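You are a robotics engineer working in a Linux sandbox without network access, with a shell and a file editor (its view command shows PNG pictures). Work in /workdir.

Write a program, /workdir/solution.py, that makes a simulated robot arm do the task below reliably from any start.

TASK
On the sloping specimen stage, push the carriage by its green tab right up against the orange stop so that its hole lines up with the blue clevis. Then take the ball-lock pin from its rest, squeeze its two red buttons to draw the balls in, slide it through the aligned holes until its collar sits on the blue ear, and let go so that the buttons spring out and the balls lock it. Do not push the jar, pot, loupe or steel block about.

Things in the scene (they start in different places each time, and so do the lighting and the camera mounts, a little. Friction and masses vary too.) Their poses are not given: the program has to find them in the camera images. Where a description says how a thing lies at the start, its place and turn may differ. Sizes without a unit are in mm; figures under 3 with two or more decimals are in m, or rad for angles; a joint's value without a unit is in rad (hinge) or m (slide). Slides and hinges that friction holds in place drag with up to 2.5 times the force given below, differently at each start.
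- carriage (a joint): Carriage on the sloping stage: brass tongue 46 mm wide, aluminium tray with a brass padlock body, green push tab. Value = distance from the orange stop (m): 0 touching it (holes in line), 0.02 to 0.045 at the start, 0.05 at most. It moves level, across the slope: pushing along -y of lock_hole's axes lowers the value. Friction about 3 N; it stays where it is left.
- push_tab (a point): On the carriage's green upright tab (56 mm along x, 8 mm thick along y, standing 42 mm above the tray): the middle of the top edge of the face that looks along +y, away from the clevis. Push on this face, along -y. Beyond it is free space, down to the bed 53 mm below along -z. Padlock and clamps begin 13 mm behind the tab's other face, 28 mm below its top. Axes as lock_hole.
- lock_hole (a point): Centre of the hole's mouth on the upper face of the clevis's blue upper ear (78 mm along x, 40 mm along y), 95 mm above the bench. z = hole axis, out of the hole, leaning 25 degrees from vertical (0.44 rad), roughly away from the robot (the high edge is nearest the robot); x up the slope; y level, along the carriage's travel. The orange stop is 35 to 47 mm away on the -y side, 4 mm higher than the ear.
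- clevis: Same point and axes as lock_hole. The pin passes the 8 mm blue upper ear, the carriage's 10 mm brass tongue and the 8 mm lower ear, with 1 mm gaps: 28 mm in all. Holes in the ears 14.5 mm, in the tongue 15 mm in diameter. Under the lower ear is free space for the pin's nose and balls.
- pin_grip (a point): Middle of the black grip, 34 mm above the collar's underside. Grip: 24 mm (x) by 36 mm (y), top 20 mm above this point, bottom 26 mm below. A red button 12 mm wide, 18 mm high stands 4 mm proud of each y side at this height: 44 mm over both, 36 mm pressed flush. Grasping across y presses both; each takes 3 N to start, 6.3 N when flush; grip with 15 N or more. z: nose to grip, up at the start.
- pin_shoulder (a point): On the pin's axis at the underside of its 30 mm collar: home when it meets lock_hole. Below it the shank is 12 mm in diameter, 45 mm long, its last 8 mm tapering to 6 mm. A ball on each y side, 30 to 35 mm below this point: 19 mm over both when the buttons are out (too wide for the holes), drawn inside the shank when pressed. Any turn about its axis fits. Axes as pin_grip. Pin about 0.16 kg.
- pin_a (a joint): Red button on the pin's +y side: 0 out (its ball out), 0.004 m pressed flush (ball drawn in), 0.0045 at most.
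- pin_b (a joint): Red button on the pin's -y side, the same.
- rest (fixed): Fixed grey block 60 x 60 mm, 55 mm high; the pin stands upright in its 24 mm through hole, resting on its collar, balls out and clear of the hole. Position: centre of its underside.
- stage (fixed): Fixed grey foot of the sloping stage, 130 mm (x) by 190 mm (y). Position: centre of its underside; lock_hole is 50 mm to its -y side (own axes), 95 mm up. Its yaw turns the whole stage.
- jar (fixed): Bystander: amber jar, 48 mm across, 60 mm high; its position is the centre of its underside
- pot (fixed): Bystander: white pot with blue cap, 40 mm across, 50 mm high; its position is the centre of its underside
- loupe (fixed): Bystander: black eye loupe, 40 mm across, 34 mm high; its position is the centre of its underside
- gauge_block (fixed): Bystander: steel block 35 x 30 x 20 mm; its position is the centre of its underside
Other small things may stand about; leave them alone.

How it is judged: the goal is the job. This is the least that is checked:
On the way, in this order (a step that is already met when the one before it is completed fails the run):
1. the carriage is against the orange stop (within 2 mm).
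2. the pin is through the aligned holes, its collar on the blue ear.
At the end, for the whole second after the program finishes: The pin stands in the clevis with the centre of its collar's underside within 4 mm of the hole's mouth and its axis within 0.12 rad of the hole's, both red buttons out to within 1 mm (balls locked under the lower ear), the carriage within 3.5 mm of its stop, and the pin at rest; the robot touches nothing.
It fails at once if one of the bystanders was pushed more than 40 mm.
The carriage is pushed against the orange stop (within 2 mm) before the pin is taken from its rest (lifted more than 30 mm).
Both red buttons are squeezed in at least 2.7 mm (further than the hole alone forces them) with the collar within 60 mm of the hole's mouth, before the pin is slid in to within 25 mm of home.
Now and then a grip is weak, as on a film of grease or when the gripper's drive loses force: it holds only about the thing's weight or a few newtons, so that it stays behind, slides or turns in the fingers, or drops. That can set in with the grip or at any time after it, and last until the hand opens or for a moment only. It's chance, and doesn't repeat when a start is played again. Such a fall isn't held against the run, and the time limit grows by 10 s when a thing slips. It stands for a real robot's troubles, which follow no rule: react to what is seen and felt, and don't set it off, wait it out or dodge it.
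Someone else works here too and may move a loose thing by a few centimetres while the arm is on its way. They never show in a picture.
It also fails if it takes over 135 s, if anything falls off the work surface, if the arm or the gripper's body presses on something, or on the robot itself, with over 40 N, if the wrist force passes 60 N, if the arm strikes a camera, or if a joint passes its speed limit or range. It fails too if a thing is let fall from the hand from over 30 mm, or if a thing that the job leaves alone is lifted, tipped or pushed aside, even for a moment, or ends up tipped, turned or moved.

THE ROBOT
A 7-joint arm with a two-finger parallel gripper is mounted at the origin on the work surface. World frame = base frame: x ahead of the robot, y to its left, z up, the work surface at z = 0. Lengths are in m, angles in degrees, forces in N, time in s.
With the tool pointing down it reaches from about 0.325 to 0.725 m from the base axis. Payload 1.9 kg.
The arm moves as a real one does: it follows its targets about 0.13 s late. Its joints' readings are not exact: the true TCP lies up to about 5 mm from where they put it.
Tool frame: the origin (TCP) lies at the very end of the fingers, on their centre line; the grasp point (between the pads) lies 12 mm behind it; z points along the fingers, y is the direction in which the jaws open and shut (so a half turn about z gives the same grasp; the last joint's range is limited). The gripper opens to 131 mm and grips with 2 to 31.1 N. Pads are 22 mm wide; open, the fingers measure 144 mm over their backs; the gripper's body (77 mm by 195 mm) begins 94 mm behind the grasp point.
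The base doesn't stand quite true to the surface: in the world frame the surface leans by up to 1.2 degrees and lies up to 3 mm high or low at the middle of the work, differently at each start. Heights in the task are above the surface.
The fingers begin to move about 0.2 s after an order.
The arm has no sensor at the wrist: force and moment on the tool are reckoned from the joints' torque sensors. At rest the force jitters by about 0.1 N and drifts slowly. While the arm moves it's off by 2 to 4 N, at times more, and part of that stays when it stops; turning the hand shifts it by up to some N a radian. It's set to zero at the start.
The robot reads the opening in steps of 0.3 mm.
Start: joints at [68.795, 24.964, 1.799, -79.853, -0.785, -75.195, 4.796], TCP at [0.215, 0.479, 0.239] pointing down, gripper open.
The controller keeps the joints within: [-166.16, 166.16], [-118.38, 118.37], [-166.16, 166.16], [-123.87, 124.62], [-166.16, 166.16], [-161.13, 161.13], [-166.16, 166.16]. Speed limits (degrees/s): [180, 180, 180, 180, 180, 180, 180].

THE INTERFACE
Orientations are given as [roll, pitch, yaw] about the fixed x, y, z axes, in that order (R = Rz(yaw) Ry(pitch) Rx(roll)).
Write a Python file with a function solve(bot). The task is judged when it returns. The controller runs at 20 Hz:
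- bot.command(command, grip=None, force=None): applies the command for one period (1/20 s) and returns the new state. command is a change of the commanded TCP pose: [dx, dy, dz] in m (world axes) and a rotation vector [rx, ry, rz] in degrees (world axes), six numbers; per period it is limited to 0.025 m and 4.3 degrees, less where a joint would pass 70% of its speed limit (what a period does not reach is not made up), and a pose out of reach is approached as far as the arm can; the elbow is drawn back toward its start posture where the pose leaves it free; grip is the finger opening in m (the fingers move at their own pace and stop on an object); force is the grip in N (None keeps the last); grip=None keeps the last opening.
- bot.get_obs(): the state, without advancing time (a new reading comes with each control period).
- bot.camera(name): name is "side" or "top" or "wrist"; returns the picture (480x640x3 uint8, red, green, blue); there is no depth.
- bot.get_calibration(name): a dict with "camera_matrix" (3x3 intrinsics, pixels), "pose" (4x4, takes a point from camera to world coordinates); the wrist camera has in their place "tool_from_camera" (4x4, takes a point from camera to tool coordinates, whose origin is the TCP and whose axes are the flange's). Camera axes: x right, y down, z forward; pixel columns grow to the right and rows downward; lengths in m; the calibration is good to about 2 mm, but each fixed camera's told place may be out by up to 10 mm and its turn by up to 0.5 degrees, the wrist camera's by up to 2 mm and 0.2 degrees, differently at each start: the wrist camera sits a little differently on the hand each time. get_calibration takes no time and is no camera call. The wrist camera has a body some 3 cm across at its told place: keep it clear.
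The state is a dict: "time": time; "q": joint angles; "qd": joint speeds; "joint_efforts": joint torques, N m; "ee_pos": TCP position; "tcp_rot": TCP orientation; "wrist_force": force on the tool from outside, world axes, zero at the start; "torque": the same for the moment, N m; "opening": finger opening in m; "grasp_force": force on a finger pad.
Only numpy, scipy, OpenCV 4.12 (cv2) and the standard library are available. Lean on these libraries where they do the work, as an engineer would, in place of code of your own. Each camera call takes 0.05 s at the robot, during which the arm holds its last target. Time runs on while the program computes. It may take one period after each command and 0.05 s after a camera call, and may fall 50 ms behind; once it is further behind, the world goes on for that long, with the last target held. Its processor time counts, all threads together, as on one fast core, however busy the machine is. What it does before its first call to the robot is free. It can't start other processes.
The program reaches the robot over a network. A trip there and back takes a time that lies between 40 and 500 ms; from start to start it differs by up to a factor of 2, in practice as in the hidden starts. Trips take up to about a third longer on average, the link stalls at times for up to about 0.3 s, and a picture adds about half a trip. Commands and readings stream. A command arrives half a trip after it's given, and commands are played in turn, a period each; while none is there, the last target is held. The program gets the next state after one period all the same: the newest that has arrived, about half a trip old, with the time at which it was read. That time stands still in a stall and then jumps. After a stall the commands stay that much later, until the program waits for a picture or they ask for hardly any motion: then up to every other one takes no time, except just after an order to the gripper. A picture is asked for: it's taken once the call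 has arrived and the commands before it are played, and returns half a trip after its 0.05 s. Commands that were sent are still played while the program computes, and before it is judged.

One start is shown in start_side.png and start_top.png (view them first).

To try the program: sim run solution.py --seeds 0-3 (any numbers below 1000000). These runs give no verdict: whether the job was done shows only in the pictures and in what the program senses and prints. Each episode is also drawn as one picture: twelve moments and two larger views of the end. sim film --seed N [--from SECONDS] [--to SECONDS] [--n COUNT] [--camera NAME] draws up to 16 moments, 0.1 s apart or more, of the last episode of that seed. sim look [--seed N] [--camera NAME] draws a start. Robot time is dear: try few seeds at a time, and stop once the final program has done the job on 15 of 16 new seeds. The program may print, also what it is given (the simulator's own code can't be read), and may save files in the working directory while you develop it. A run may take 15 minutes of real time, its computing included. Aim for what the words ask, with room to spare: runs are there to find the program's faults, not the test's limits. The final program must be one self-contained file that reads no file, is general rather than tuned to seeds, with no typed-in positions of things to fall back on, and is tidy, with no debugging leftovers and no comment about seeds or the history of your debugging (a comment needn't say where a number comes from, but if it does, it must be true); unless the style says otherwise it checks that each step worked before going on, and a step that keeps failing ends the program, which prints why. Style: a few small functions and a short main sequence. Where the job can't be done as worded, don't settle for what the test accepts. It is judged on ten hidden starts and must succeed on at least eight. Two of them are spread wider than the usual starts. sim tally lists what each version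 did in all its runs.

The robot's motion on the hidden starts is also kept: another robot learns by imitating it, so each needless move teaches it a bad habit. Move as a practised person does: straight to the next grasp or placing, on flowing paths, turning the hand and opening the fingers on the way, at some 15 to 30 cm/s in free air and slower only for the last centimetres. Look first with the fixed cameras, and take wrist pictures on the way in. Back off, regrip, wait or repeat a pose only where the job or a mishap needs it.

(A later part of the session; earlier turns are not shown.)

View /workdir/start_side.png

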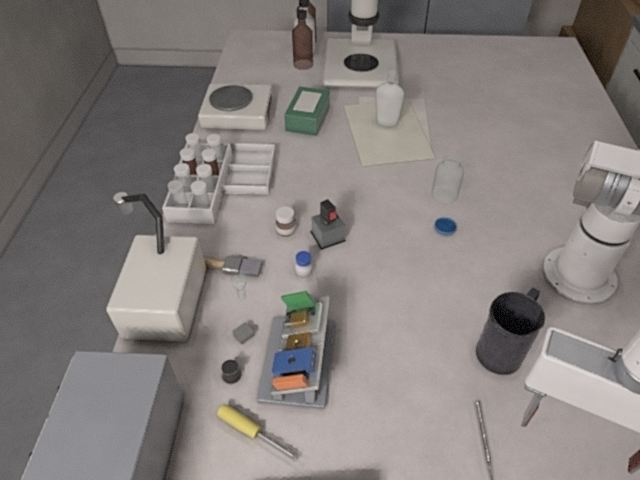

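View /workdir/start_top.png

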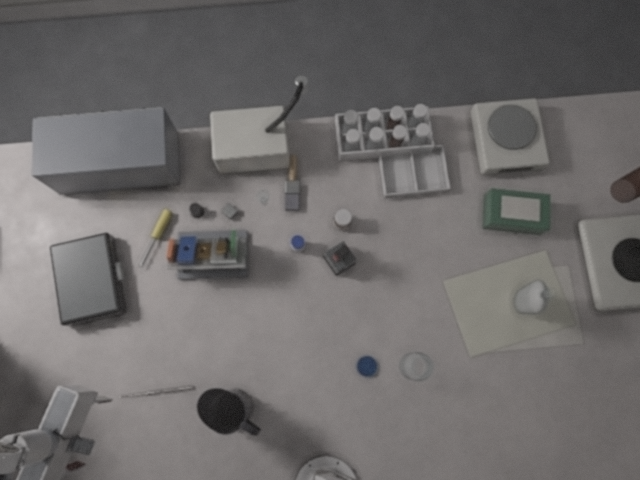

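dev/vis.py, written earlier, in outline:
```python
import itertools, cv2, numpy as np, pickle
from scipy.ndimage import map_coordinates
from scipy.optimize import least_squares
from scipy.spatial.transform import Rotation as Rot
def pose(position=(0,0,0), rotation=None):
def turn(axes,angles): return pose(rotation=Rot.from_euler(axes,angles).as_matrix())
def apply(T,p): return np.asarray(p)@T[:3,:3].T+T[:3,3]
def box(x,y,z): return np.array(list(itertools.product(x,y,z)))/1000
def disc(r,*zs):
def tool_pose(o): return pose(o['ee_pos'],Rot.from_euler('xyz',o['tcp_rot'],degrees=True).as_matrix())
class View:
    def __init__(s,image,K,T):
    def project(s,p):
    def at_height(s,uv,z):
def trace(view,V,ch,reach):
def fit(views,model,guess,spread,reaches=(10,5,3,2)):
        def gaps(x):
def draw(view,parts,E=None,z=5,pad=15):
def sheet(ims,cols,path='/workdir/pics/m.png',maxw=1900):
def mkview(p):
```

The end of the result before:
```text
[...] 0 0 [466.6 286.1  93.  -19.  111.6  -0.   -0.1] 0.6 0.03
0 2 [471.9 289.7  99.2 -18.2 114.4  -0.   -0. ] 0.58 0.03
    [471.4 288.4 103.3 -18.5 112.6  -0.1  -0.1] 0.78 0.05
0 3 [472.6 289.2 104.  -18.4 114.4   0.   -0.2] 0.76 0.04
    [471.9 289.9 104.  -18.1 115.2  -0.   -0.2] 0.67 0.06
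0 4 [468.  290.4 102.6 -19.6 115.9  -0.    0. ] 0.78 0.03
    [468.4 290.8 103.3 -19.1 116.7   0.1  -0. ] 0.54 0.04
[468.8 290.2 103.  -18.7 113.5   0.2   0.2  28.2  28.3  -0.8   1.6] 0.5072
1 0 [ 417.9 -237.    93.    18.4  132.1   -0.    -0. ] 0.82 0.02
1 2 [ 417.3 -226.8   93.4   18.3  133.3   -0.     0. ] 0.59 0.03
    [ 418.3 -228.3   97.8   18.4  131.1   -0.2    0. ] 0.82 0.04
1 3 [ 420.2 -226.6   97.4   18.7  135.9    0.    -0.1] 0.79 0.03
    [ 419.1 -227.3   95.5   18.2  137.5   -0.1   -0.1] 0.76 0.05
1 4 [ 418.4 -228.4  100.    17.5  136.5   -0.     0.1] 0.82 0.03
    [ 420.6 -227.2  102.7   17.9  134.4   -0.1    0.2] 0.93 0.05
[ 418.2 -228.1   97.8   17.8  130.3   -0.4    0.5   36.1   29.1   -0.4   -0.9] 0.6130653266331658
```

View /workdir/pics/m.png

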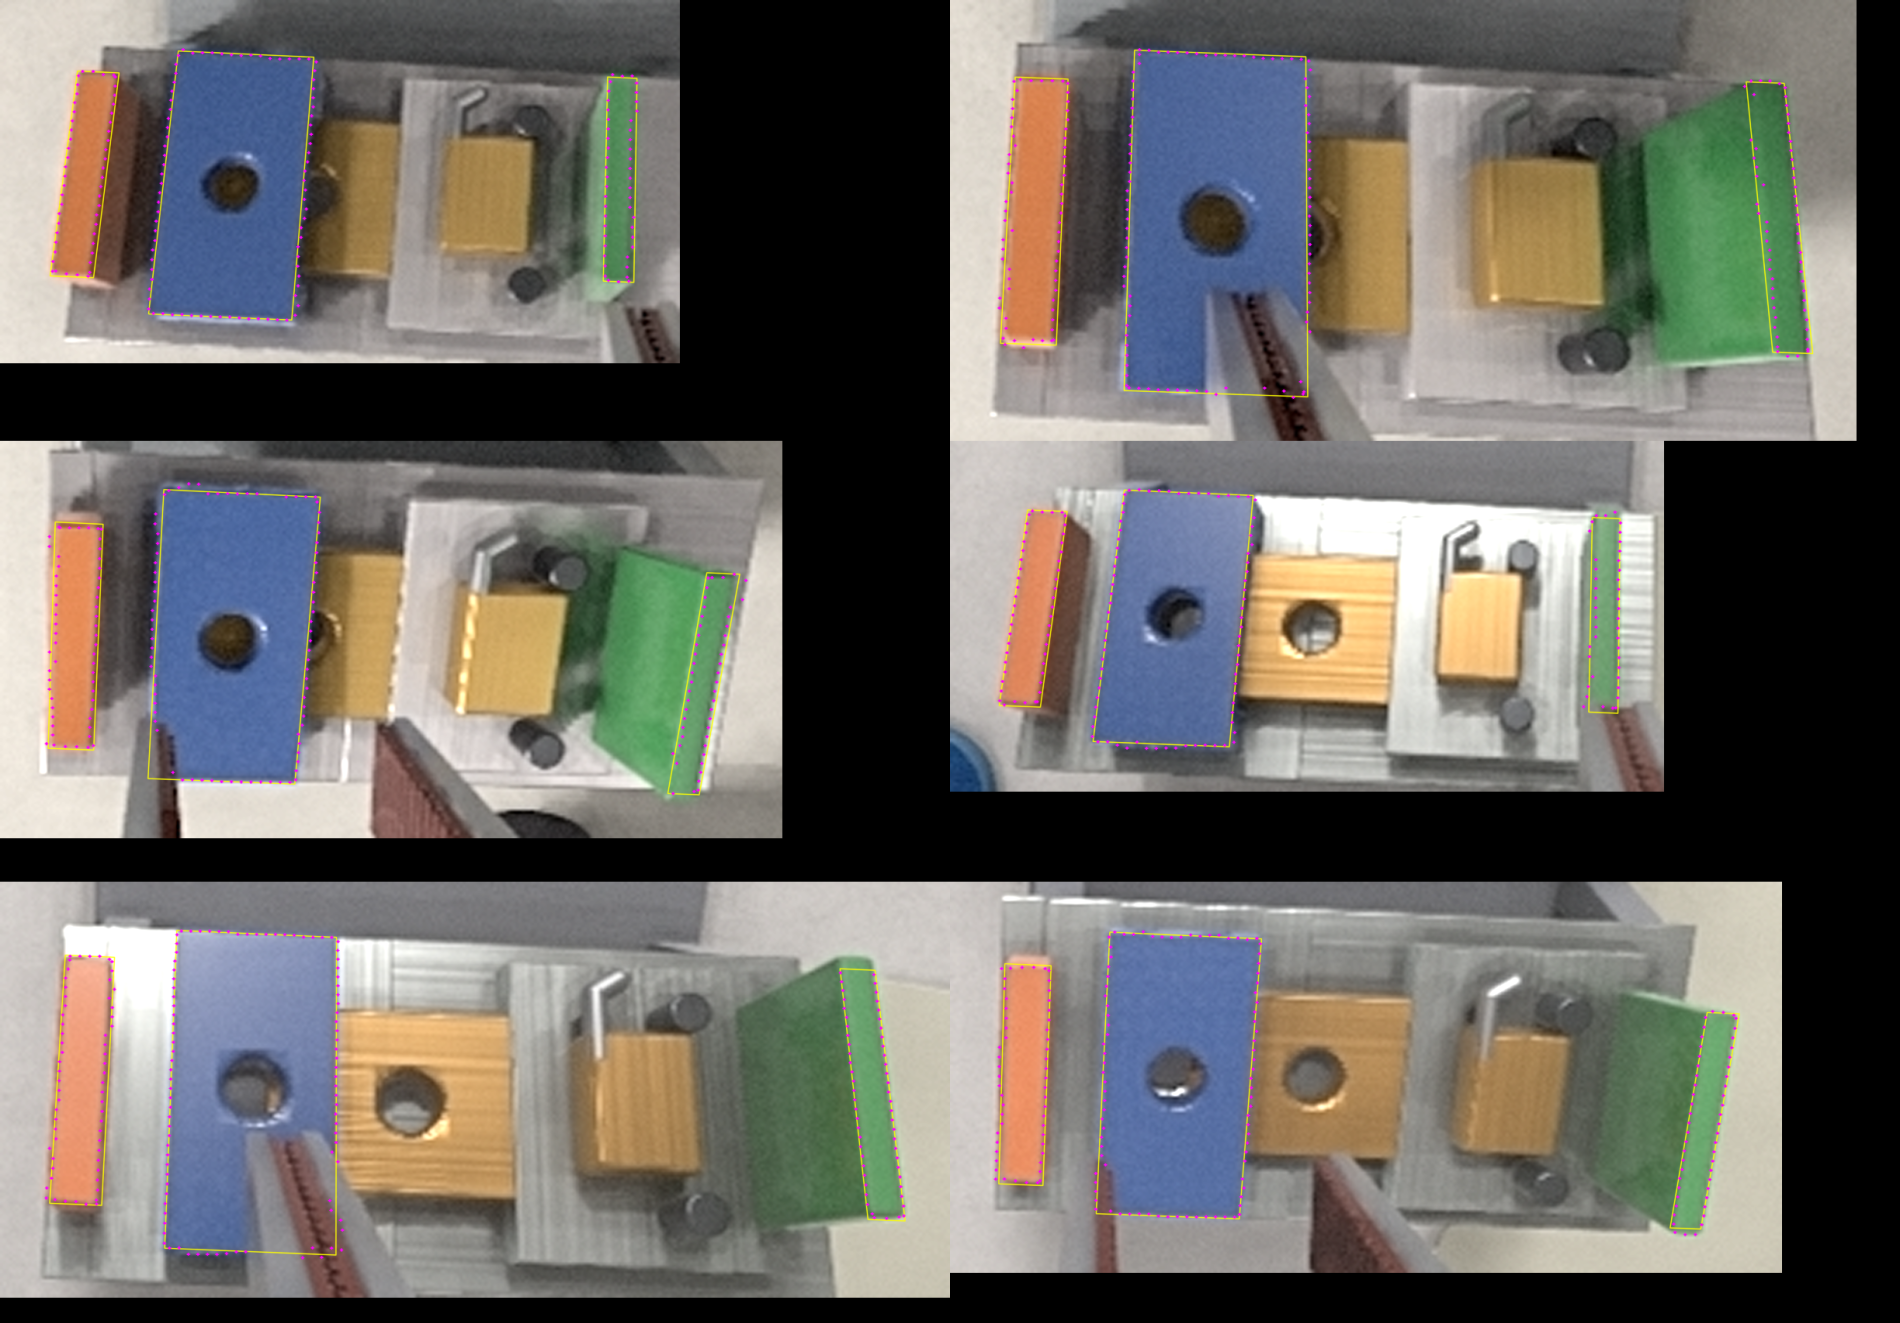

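```bash
cd /workdir/dev; cat > t2.py <<'E'
from vis import *
np.set_printoptions(suppress=True,precision=1,linewidth=200)
def tops(x,g):
    T=lock_pose(x);y=x[4]*1000
    return [(apply(T,box((-39,39),(-20,20),(0,))+[0,g[4]/1000,0]),None),
      (apply(T,box((-g[1]+g[2],g[1]+g[2]),(-47,-35),(4,))),None),(apply(T,box((-28+g[3],28+g[3]),(y-8,y),(g[0],))),None)]
U=np.array([1e3,1e3,1e3,57.3,1e3,57.3,57.3])
rng=np.random.default_rng(0)
ims=[]
for k,x0 in ((0,[.471,.289,.102,-.33,.112,0,0]),(1,[.419,-.228,.098,.315,.132,0,0])):
    P=pickle.load(open(f'/workdir/data/e{k}.pkl','rb'))['pics']
    for i in (2,3,4):
        v=mkview(P[i]);out=[]
        m=lambda x:tops(x[:7],x[7:]*1000)
        for t in range(25):
            g=np.array([*x0,.03,.029,0,0,0])+rng.normal(size=12)*[.001,.001,.003,.005,.002,0,0,.003,.001,0,0,0]
            x,q,E=fit([v],m,g,[.01,.01,.01,.1,.02,.01,.01,.01,.01,.005,.005,.005],(4,3,2,2));out.append((q,x,E))
        out.sort(key=lambda t:-t[0])
        for q,x,E in out[:2]: print(k,i,x*[*U,1e3,1e3,1e3,1e3,1e3],round(q,2))
        ims.append(draw(v,m(out[0][1]),out[0][2][0],4))
sheet(ims,2)
E
python3 t2.py
```

View /workdir/pics/m.png

```text
0 2 [471.4 288.5 103.5 -19.  112.5  -0.1  -0.2  26.2  29.4   0.1  -1.2   0.2] 0.82
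0 2 [471.4 288.6 103.4 -19.1 112.6  -0.1  -0.2  25.6  29.4   0.1  -1.4   0.3] 0.82
0 3 [471.7 290.4 102.6 -18.9 115.   -0.1   0.   27.3  29.4   0.4  -1.1   0.9] 0.74
0 3 [471.7 290.4 102.7 -18.8 115.5  -0.2  -0.   26.4  29.4   0.4  -1.2   0.9] 0.72
0 4 [468.  291.4 102.5 -18.8 127.4   0.2  -0.1   9.   29.1   0.    3.6   0.9] 0.7
0 4 [467.8 291.5 102.3 -18.8 126.4   0.2  -0.2  11.   29.1  -0.    3.    0.9] 0.69
1 2 [ 418.6 -228.8   99.6   17.8  136.6   -0.1    0.2   41.4   29.1   -0.3    2.3    0. ] 0.92
1 2 [ 418.7 -228.9   99.9   17.8  135.7   -0.1    0.2   47.    29.    -0.4    4.4   -0. ] 0.92
1 3 [ 419.1 -227.1   96.6   17.9  133.3   -0.2   -0.1   30.5   29.5   -0.2   -1.2    0.1] 0.79
1 3 [ 419.  -227.1   96.5   17.9  133.5   -0.2   -0.1   30.2   29.5   -0.2   -1.2    0.1] 0.78
1 4 [ 419.7 -227.1  101.5   18.   132.9   -0.3   -0.1   29.6   29.2   -0.1    0.1    0.8] 0.94
1 4 [ 419.7 -227.1  101.4   18.   133.1   -0.3   -0.1   29.4   29.3    0.     0.1    0.8] 0.94
```

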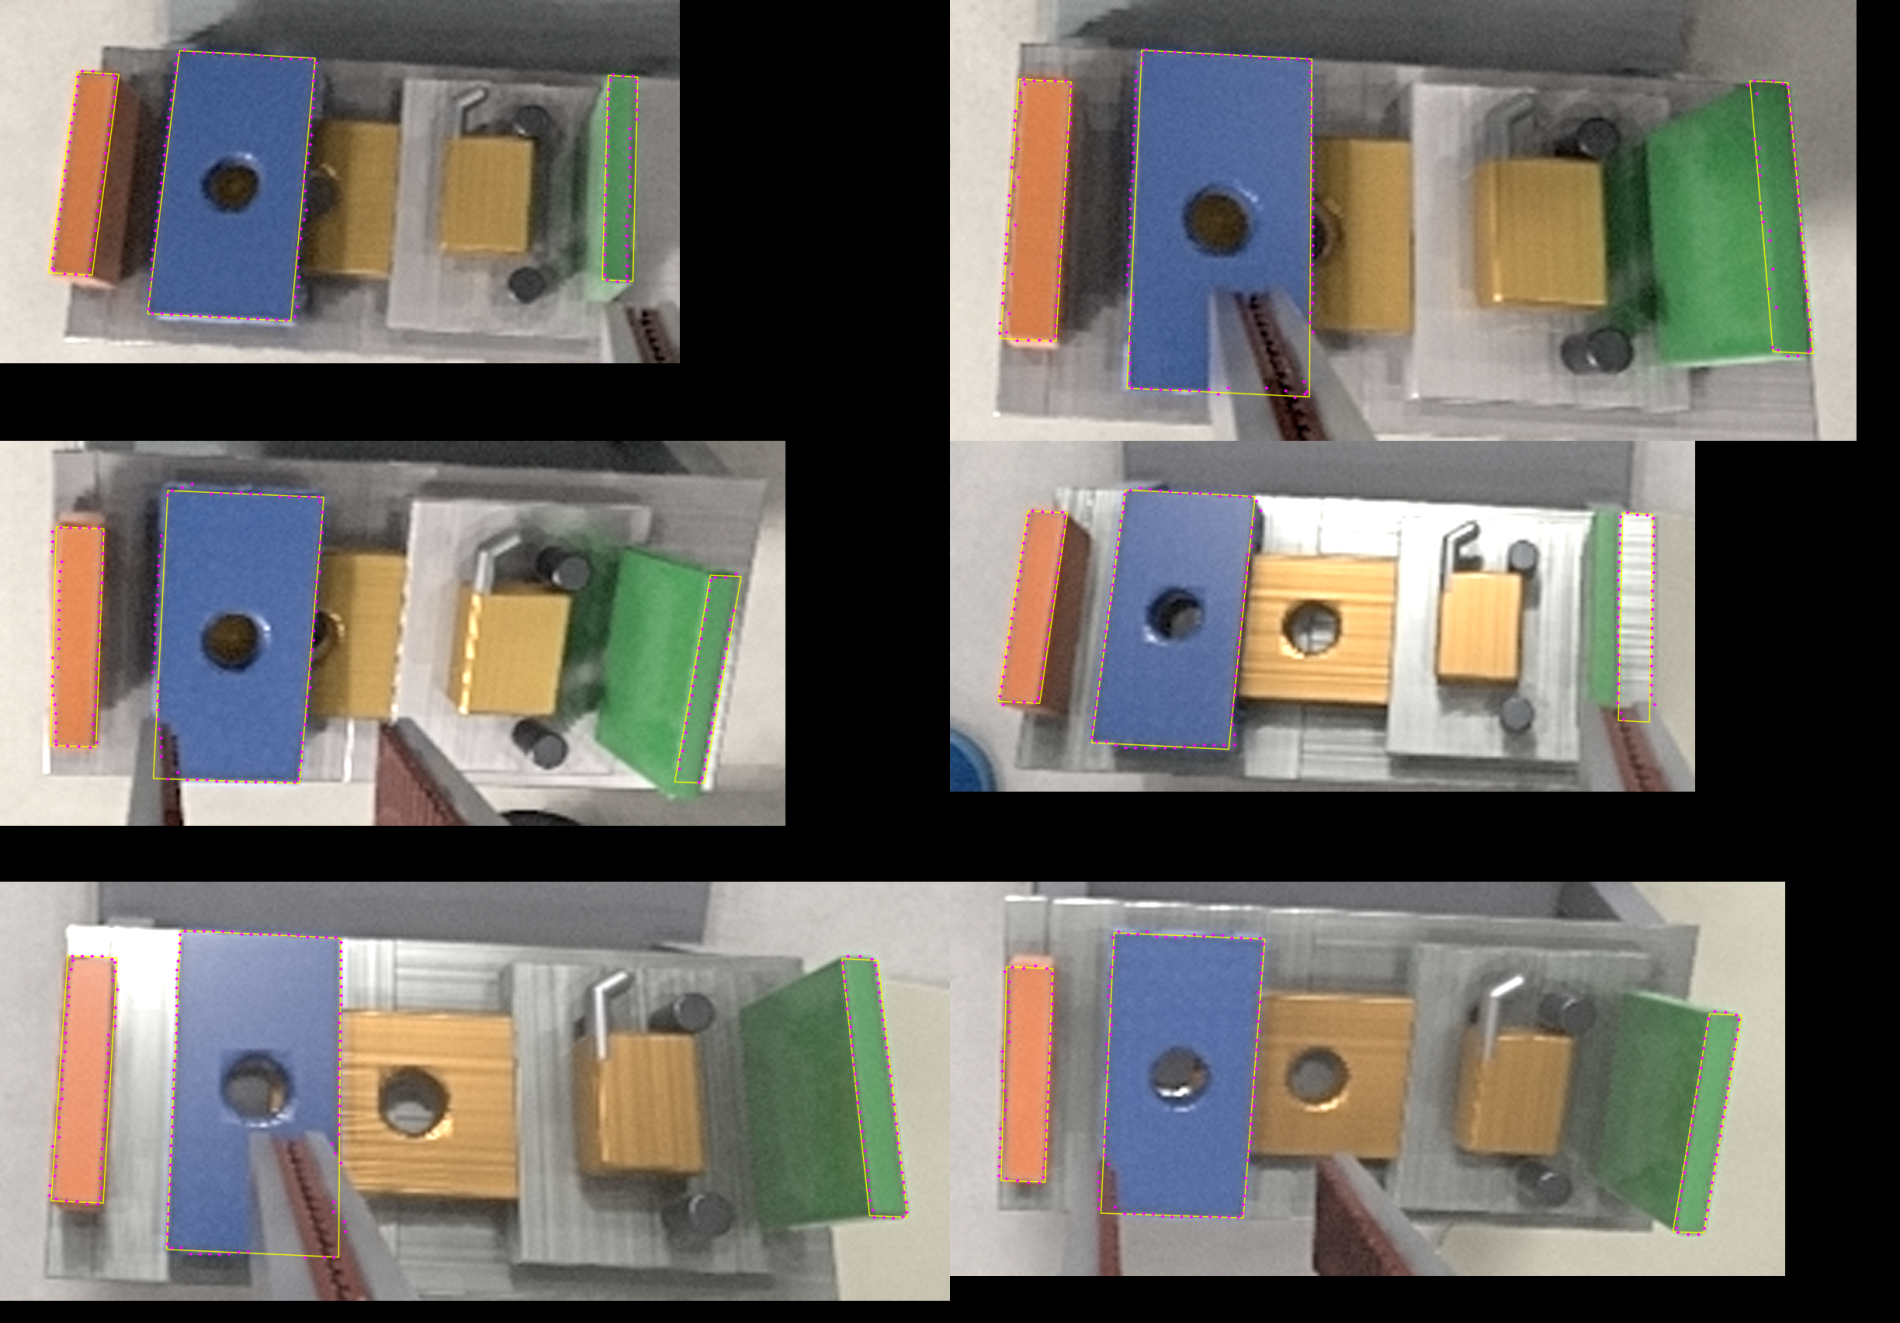

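```bash
cd /workdir/dev; cat > rec.py <<'E'

# ---- development recorder ----
import pickle as _pk, os as _os, traceback as _tb
class _Rec:
    def __init__(s,bot): s.b=bot;s.log=[];s.pics=[];s.notes=[]
    def command(s,c,grip=None,force=None):
        o=s.b.command(c,grip,force);s.log.append((np.array(c),grip,o));return o
    def get_obs(s): return s.b.get_obs()
    def get_calibration(s,n): return s.b.get_calibration(n)
    def camera(s,n):
        im=s.b.camera(n);s.pics.append(dict(name=n,im=im,cal=s.b.get_calibration(n),o=s.b.get_obs(),i=len(s.log)));return im
_solve=solve
def solve(bot):
    global REC
    r=REC=_Rec(bot)
    try: _solve(r)
    except Exception: print(_tb.format_exc())
    k=0
    while True:
        try: f=open(f'/workdir/data/r{k}.pkl','xb');break
        except FileExistsError: k+=1
    _pk.dump(dict(log=r.log,pics=r.pics),f);f.close();print('saved r',k)
E
(cat vis.py | sed '/^def draw/,/^def lock_pose/{/^def lock_pose/!d}'; sed -n '/^def ray/,/^class Arm/p' base.py | head -n -1; cat <<'E'
np.set_printoptions(suppress=True,precision=1,linewidth=200)
DOWN=turn('x',np.pi)
def shift(x=0,y=0,z=0): return pose([x,y,z])
class Arm:
    def __init__(s,bot): s.bot=bot;s.state=bot.get_obs();s.target=tool_pose(s.state)
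    def send(s,T,grip=None):
        w=Rot.from_matrix(T[:3,:3]@s.target[:3,:3].T).as_rotvec(degrees=True)
        s.state=s.bot.command([*(T[:3,3]-s.target[:3,3]),*w],grip,25.);s.target=T
    def hold(s,t,grip=None):
        for _ in range(round(t*20)): s.send(s.target,grip)
    def glide(s,*legs,grip=None,until=None):
        R0=s.target[:3,:3]
        K=np.array([[*T[:3,3],*Rot.from_matrix(T[:3,:3]@R0.T).as_rotvec()] for T in [s.target]+[l[0] for l in legs]])
        d=np.diff(K,axis=0)
        t=np.r_[0,np.cumsum(np.maximum(np.linalg.norm(d[:,:3],axis=1)/[l[1] for l in legs],np.linalg.norm(d[:,3:],axis=1)/.9))]
        w=np.hanning(12)[1:-1];w/=w.sum()
        ts=np.arange(-8,t[-1]*20+10)/20
        for k in np.array([np.convolve(np.interp(ts,t,c),w,'valid') for c in K.T]).T:
            s.send(pose(k[:3],Rot.from_rotvec(k[3:]).as_matrix()@R0),grip)
            if until and until(): return True
        return False
    def look(s,name='wrist'):
        if name=='wrist': s.hold(.15)
        im=s.bot.camera(name);c=s.bot.get_calibration(name);s.state=s.bot.get_obs()
        if name=='wrist': s.target=tool_pose(s.state)
        return View(im,c['camera_matrix'],c['pose'] if 'pose' in c else s.target@c['tool_from_camera'])
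def smodel(x):
    T=lock_pose(x);y=x[4]*1000
    return [(apply(T,box((-39,39),(-20,20),(-8,0))),'blue'),
      (apply(T,box((-30,30),(-47,-35),(-20,4))),'orange'),(apply(T,box((-28,28),(y-8,y),(-9,33))),'green')]
def tops(x):
    T=lock_pose(x);y=x[4]*1000
    return [(apply(T,box((-39,39),(-20,20),(0,))),None),
      (apply(T,box((-29.4,29.4),(-46.5,-35.5),(4,))),None),(apply(T,box((-27.5,27.5),(y-7.5,y-.5),(33,))),None)]
U=np.array([1e3,1e3,1e3,57.3,1e3,57.3,57.3])
def solve(bot):
    a=Arm(bot);v=a.look('side')
    b,o,g,r=coarse(v.raw,bot.get_calibration('side'));y=g-o
    x=np.array([*b,np.arctan2(y[0],-y[1]),np.linalg.norm((g-b)[:2])+.01,0,0])
    x,q,_=fit([v],smodel,x,[.01,.01,.0002,.1,.02,.001,.001],(5,3,2));print(x*U,q)
    def hand(x,dy,dz): return pose(apply(lock_pose(x),[0,dy,.015])+[0,0,dz])@turn('z',x[3])@DOWN
    a.glide((hand(x,x[4]+.02,.10),.28),grip=0.)
    v=a.look();sp=[.01,.01,.005,.1,.02,.005,.005]
    x,q,_=fit([v],smodel,x,sp,(20,10,5,3));print(x*U,q)
    x,q,_=fit([v],tops,x,sp,(3,2,2));print(x*U,q)
    f0=a.state['wrist_force'];ax=lock_pose(x)[:3,1]
    print('push',len(REC.log))
    a.glide((hand(x,x[4]+.02,0),.15),(hand(x,.104,0),.05),(hand(x,.075,0),.006),until=lambda:(a.state['wrist_force']-f0)@ax>14)
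    print('hit',len(REC.log),apply(np.linalg.inv(lock_pose(x)),a.target[:3,3])*1e3)
    a.hold(.8)
    print(apply(np.linalg.inv(lock_pose(x)),a.state['ee_pos'])*1e3,a.state['wrist_force']-f0)
    r=r+[0,-.02,0]
    a.glide((hand(x,.11,.01),.1),(hand(x,.11,.07),.2),(pose(r+[0,0,.075])@DOWN,.25),grip=None)
    a.hold(.5,.075)
    v=a.look()
    m=((v.ch['red']>.15)).astype(np.uint8);c=v.project(r);yy,xx=np.mgrid[:480,:640];m[np.hypot(xx-c[0],yy-c[1])>50]=0
    k,l,st,cc=cv2.connectedComponentsWithStats(m);i=np.argsort(-st[1:,4])[:2]+1;i=i[np.argsort(cc[i,0])]
    zz=x[2]-.095+.089
    A,B=[v.at_height(cc[j],zz+.005) for j in i];d=B-A;yaw=np.arctan2(d[0],-d[1]);print(A*1e3,B*1e3,yaw*57.3)
    G=pose([*(A+B)[:2]/2,zz-.016])@turn('z',yaw)@DOWN
    a.glide((shift(z=.045)@G,.15),(G,.1))
    print('close',len(REC.log))
    a.hold(1.2,0.);a.look()
    a.glide((shift(z=.07)@G,.12));a.look()
    H=lock_pose(x)@shift(z=.018)@turn('z',np.pi)@DOWN
    a.glide((shift(z=.13)@G,.2),(H@shift(z=-.11),.25));a.look()
    a.glide((H@shift(z=-.07),.1));a.look();a.look('side')
    print('end',a.state['opening'])
E
cat rec.py) > ex2.py; cd ..; sim run dev/ex2.py --seeds 2-3
```

```text
seed 2: ran (14.46 s, 0.12 s of it while the program computed)
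  peaks (forces smoothed over 0.04 s; joint_speed as a share of its limit): {'wrist_N': 17.79, 'joint_speed': 0.23}
  printed:
    [502.4 303.8  93.  -16.6 124.1  -0.   -0. ] 0.5652173913043478
    [494.8 298.1  95.2 -15.8 130.7   0.    0.2] 0.6424870466321243
    [494.7 295.8 100.3 -16.5 126.9   0.1   0.1] 0.8797814207650273
    push 44
    hit 150 [-0.  82.7 15. ]
    [-0.4 98.  14.7] [ -4.8 -16.9   3.5]
    Traceback (most recent call last):
      File "/workdir/dev/ex2.py", line 161, in solve
        try: _solve(r)
             ~~~~~~^^^
      File "/workdir/dev/ex2.py", line 136, in solve
        A,B=[v.at_height(cc[j],zz+.005) for j in i];d=B-A;yaw=np.arctan2(d[0],-d[1]);print(A*1e3,B*1e3,yaw*57.3)
        ^^^
    ValueError: not enough values to unpack (expected 2, got 1)
    
    saved r 0
seed 3: ran (25.73 s, 0.12 s of it while the program computed)
  peaks (forces smoothed over 0.04 s; joint_speed as a share of its limit): {'wrist_N': 22.65, 'joint_speed': 0.25}
  printed:
    [ 459.8 -129.4   93.     2.5  122.6    0.    -0. ] 0.8513513513513513
    [ 458.9 -129.    87.5    3.4  128.     0.1   -0. ] 0.7842105263157895
    [ 459.9 -131.9   93.     3.3  123.9    0.3   -0.1] 0.8222222222222222
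    push 69
    hit 179 [ 0.  81.4 15. ]
    [ 0.2 96.1 15.3] [  5.4 -17.9 -15.3]
    [569.   67.6  92. ] [562.1  26.4  92. ] -9.501718776662786
    close 279
    end 0.035894
    saved r 1
seed 2 drawn, picture: /workdir/pics/film_5_2.png
seed 3 drawn, picture: /workdir/pics/film_5_3.png
2 run
```

```bash
cd /workdir/dev; python3 - <<'E'
from vis import *
np.set_printoptions(suppress=True,precision=1,linewidth=200)
ims=[]
for k,(a,b) in ((0,(100,175)),(1,(130,200))):
    d=pickle.load(open(f'/workdir/data/r{k}.pkl','rb'))
    ims+=[p['im'][...,::-1] for p in d['pics'][1:]]
    C=np.cumsum([l[0][:3] for l in d['log']],0)
    for i in range(a,b,2):
        o=d['log'][i][2];print(i,o['time'],(C[i]-C[a])*1e3,(o['ee_pos']-d['log'][a][2]['ee_pos'])*1e3,o['wrist_force'],o['opening'])
for i in range(279,330,2):
    o=d['log'][i][2];print(i,o['time'],o['wrist_force'],o['opening'],o['grasp_force'])
sheet(ims,3)
E
```

View /workdir/pics/m.png

```text
100 6.1 [0. 0. 0.] [0. 0. 0.] [-1.8 -5.   3.2] 0.000548
102 6.2167 [ 0.2  0.6 -0. ] [0.2 0.7 0. ] [-0.7 -6.1  3. ] 0.000548
104 6.3167 [ 0.3  1.2 -0. ] [0.3 1.2 0. ] [ 0.8 -7.9  1.5] 0.000548
106 6.425 [ 0.5  1.7 -0. ] [0.5 1.9 0.1] [-0.3 -6.8  0.8] 0.000548
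108 6.5167 [ 0.7  2.3 -0. ] [0.7 2.4 0.1] [-2.3 -7.7 -0.1] 0.000548
110 6.6167 [ 0.9  2.9 -0. ] [0.8 3.  0.1] [-2.1 -6.6 -0.7] 0.000548
112 6.7167 [ 1.   3.5 -0. ] [0.9 3.3 0.1] [-1.  -7.1 -1.2] 0.000548
114 6.825 [ 1.2  4.  -0. ] [0.9 3.3 0.2] [-0.6 -7.8 -0.7] 0.000548
116 6.9167 [ 1.4  4.6 -0. ] [0.9 3.3 0.1] [-0.8 -8.  -0.8] 0.000548
118 6.9833 [ 1.5  5.2 -0. ] [0.9 3.3 0.1] [-1.1 -8.3 -0.2] 0.000548
120 7.1 [ 1.7  5.8 -0. ] [0.9 3.3 0.1] [-2.  -9.3  0.1] 0.000548
122 7.2167 [ 1.9  6.3 -0. ] [0.9 3.2 0.1] [-2.8 -9.2  0.9] 0.000548
124 7.325 [ 2.   6.9 -0. ] [0.9 3.2 0.1] [-3.4 -9.7  1.1] 0.000548
126 7.4167 [ 2.2  7.5 -0. ] [0.8 3.2 0.1] [-3.2 -9.6  1.1] 0.000548
128 7.4833 [ 2.4  8.1 -0. ] [0.8 3.2 0.1] [-3.9 -9.8  0.8] 0.000548
130 7.6083 [ 2.6  8.6 -0. ] [0.8 3.2 0.1] [ -4.  -10.9   1.3] 0.000548
132 7.725 [ 2.7  9.2 -0. ] [0.8 3.2 0.1] [ -4.1 -11.8   0.3] 0.000548
134 7.775 [ 2.9  9.8 -0. ] [0.8 3.2 0.1] [ -4.4 -11.5   0.4] 0.000548
136 7.925 [ 3.1 10.4 -0. ] [0.8 3.2 0.2] [ -4.4 -12.8   0.1] 0.000548
138 8.0167 [ 3.2 10.9 -0. ] [0.8 3.2 0.2] [ -4.1 -13.7   0.5] 0.000548
140 8.075 [ 3.4 11.5 -0. ] [0.8 3.2 0.2] [ -4.4 -13.2   0.9] 0.000548
142 8.225 [ 3.6 12.1 -0. ] [0.8 3.1 0.2] [ -4.8 -14.3   0.4] 0.000548
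144 8.325 [ 3.8 12.7 -0. ] [0.8 3.2 0.2] [ -4.9 -14.6   0.5] 0.000548
146 8.4167 [ 3.9 13.2 -0. ] [0.7 3.1 0.2] [ -4.7 -15.2   0.9] 0.000548
148 8.475 [ 4.1 13.8 -0. ] [0.8 3.1 0.2] [ -4.4 -15.6   1.2] 0.000548
150 8.6 [ 4.2 14.1 -0. ] [0.7 3.1 0.2] [ -5.1 -16.6   1.1] 0.000548
152 8.7167 [ 4.2 14.1 -0. ] [0.7 3.1 0.2] [ -5.6 -17.5   1.4] 0.000548
154 8.8167 [ 4.2 14.1 -0. ] [0.7 3.1 0.2] [ -5.1 -18.4   1.6] 0.000548
156 8.9 [ 4.2 14.1 -0. ] [0.7 3.1 0.2] [ -4.9 -18.4   1.9] 0.000548
158 9.0167 [ 4.2 14.1 -0. ] [0.7 3.1 0.2] [ -5.4 -18.9   2.4] 0.000548
160 9.1167 [ 4.2 14.1 -0. ] [0.7 3.1 0.2] [ -5.6 -18.6   2.7] 0.000548
162 9.2083 [ 4.2 14.1 -0. ] [0.7 3.  0.2] [ -6.  -19.3   2.8] 0.000548
164 9.325 [ 4.2 14.1 -0. ] [0.7 3.1 0.1] [ -6.2 -19.4   3.3] 0.000548
166 9.3667 [ 4.2 14.   0. ] [0.7 3.1 0.1] [ -6.4 -19.1   3.6] 0.000548
168 9.525 [ 3.8 13.   0.4] [0.7 3.  0.1] [ -7.  -19.8   4.4] 0.000548
170 9.5833 [2.7 9.3 1.8] [0.7 3.  0.1] [ -7.2 -19.6   4.7] 0.000548
172 9.6167 [0.8 2.6 4.7] [0.7 3.1 0.1] [ -7.3 -19.6   4.7] 0.000548
174 9.8167 [-1.4 -4.7 10.4] [0.7 3.  0.1] [ -7.3 -19.5   4.7] 0.000548
130 7.6917 [0. 0. 0.] [0. 0. 0.] [  2.9 -10.2  -7.5] 0.000548
132 7.8417 [-0.   0.6  0. ] [-0.1  0.9 -0. ] [  2.5 -10.1  -8.5] 0.000548
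134 7.925 [-0.1  1.2  0. ] [-0.1  1.4 -0. ] [  2.8 -10.6  -8.1] 0.000548
136 8.0083 [-0.1  1.8  0. ] [-0.1  1.9 -0. ] [ 2.3 -9.9 -8.2] 0.000548
138 8.1583 [-0.1  2.4  0. ] [-0.2  2.8 -0. ] [  2.1 -10.6  -9.1] 0.000548
140 8.2583 [-0.2  3.   0. ] [-0.2  3.4 -0. ] [  2.1 -10.8  -9. ] 0.000548
142 8.3667 [-0.2  3.6  0. ] [-0.2  4.  -0. ] [  2.2 -10.9  -8.3] 0.000548
144 8.4583 [-0.2  4.2  0. ] [-0.3  4.6 -0. ] [  1.5 -10.8  -8.8] 0.000548
146 8.5333 [-0.3  4.8  0. ] [-0.3  5.  -0. ] [  1.5 -10.4  -9.8] 0.000548
148 8.65 [-0.3  5.4  0. ] [-0.3  5.7 -0. ] [ 2.9 -9.6 -9.6] 0.000548
150 8.7583 [-0.3  6.   0. ] [-0.3  6.4 -0. ] [ 1.8 -8.5 -9. ] 0.000548
152 8.8583 [-0.4  6.6  0. ] [-0.4  7.  -0. ] [ 2.1 -9.2 -9.3] 0.000548
154 8.95 [-0.4  7.2  0. ] [-0.4  7.5 -0. ] [ 2.6 -8.8 -8.8] 0.000548
156 9.0333 [-0.4  7.8  0. ] [-0.4  8.  -0. ] [ 2.5 -9.1 -8.9] 0.000548
158 9.1583 [-0.5  8.4  0. ] [-0.5  8.8 -0. ] [  1.4 -10.   -8.7] 0.000548
160 9.2667 [-0.5  9.   0. ] [-0.5  9.2 -0. ] [  1.1 -10.7  -8.4] 0.000548
162 9.3417 [-0.5  9.6  0. ] [-0.5  9.2 -0. ] [  1.  -10.7  -9.1] 0.000548
164 9.4333 [-0.6 10.2  0. ] [-0.5  9.2  0. ] [  1.3 -11.2  -9.6] 0.000548
166 9.55 [-0.6 10.8  0. ] [-0.5  9.2  0. ] [  2.  -12.1  -9.6] 0.000548
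168 9.65 [-0.7 11.4  0. ] [-0.5  9.2  0.1] [  2.3 -12.8 -10.6] 0.000548
170 9.7333 [-0.7 12.   0. ] [-0.5  9.1  0.1] [  2.6 -13.4 -10.6] 0.000548
172 9.8333 [-0.7 12.6  0. ] [-0.5  9.1  0.1] [  2.8 -13.9 -11.2] 0.000548
174 9.95 [-0.8 13.2  0. ] [-0.4  9.1  0.1] [  3.2 -14.7 -11.1] 0.000548
176 10.0583 [-0.8 13.8  0. ] [-0.4  9.1  0.1] [  3.3 -14.9 -12. ] 0.000548
178 10.15 [-0.8 14.4  0. ] [-0.4  9.1  0.1] [  3.6 -15.9 -12.3] 0.000548
180 10.25 [-0.8 14.4  0. ] [-0.4  9.1  0.2] [  3.8 -17.1 -13.2] 0.000548
182 10.3167 [-0.8 14.4  0. ] [-0.4  9.1  0.2] [  3.9 -17.3 -13.7] 0.000548
184 10.3917 [-0.8 14.4  0. ] [-0.4  9.1  0.2] [  3.9 -17.9 -14.6] 0.000548
186 10.5583 [-0.8 14.4  0. ] [-0.4  9.1  0.2] [  3.7 -18.3 -15.1] 0.000548
188 10.65 [-0.8 14.4  0. ] [-0.4  9.1  0.2] [  4.  -18.8 -16. ] 0.000548
190 10.7583 [-0.8 14.4  0. ] [-0.4  9.1  0.2] [  4.4 -19.6 -16.3] 0.000548
192 10.8583 [-0.8 14.4  0. ] [-0.4  9.1  0.2] [  4.5 -19.7 -16.1] 0.000548
194 10.9667 [-0.8 14.4  0. ] [-0.4  9.1  0.2] [  4.4 -19.6 -16. ] 0.000548
196 11.0583 [-0.8 14.   0.1] [-0.4  9.1  0.2] [  4.3 -19.6 -16. ] 0.000548
198 11.0833 [-0.7 11.7  1. ] [-0.4  9.1  0.2] [  4.5 -19.6 -16.1] 0.000548
279 15.8417 [ 0.9 -1.8 -1.5] 0.075076 0.0
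281 15.9167 [ 0.7 -1.9 -0.2] 0.075076 0.0
283 16.0417 [-0.6 -3.4 -2.2] 0.075076 0.0
285 16.15 [-1.2 -2.7 -0.5] 0.075076 0.0
287 16.2417 [-0.6 -1.9  0.6] 0.075076 0.0
289 16.35 [-0.3 -2.4  0.3] 0.075076 0.0
291 16.4417 [-0.7 -2.5  0.3] 0.067678 0.0
293 16.5417 [-1.1 -2.4 -0.3] 0.048223999999999996 0.0
295 16.6417 [-1.7 -0.7 -0.1] 0.035894 24.90526646375656
297 16.75 [-1.8 -1.3 -0.3] 0.035894 24.904693141579628
299 16.8417 [-1.9 -1.2  0. ] 0.035894 24.905099496245384
301 16.9417 [-2.1 -1.   0.5] 0.035894 24.905455335974693
303 17.0417 [-2.  -0.9  1. ] 0.035894 24.90558587014675
305 17.1333 [-2.  -0.8  1.5] 0.035894 24.90578792989254
307 17.8333 [-1.9 -0.2  3.9] 0.035894 24.906445741653442
309 17.95 [-1.9 -0.1  3.9] 0.035894 24.906283020973206
311 18.075 [-1.9 -0.2  4. ] 0.035894 24.906412437558174
313 18.1417 [-1.8 -0.3  3.9] 0.035894 24.906332418322563
315 18.2833 [-1.7 -0.4  4. ] 0.035894 24.906359910964966
317 18.375 [-1.  -0.6  2.7] 0.035894 24.90635946393013
319 18.45 [ 0.9 -2.5 -3. ] 0.035894 24.90202344954014
321 18.5667 [-0.3 -2.1 -5.3] 0.035894 24.90158848464489
323 18.6667 [-3.  -0.5 -5.1] 0.035894 24.901710525155067
325 18.775 [ 0.3 -2.1 -5.5] 0.035894 24.90169867873192
327 18.875 [-0.  -1.7 -4.3] 0.035894 24.901662692427635
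329 18.9583 [-0.5 -2.4 -4.4] 0.035894 24.90180864930153
```

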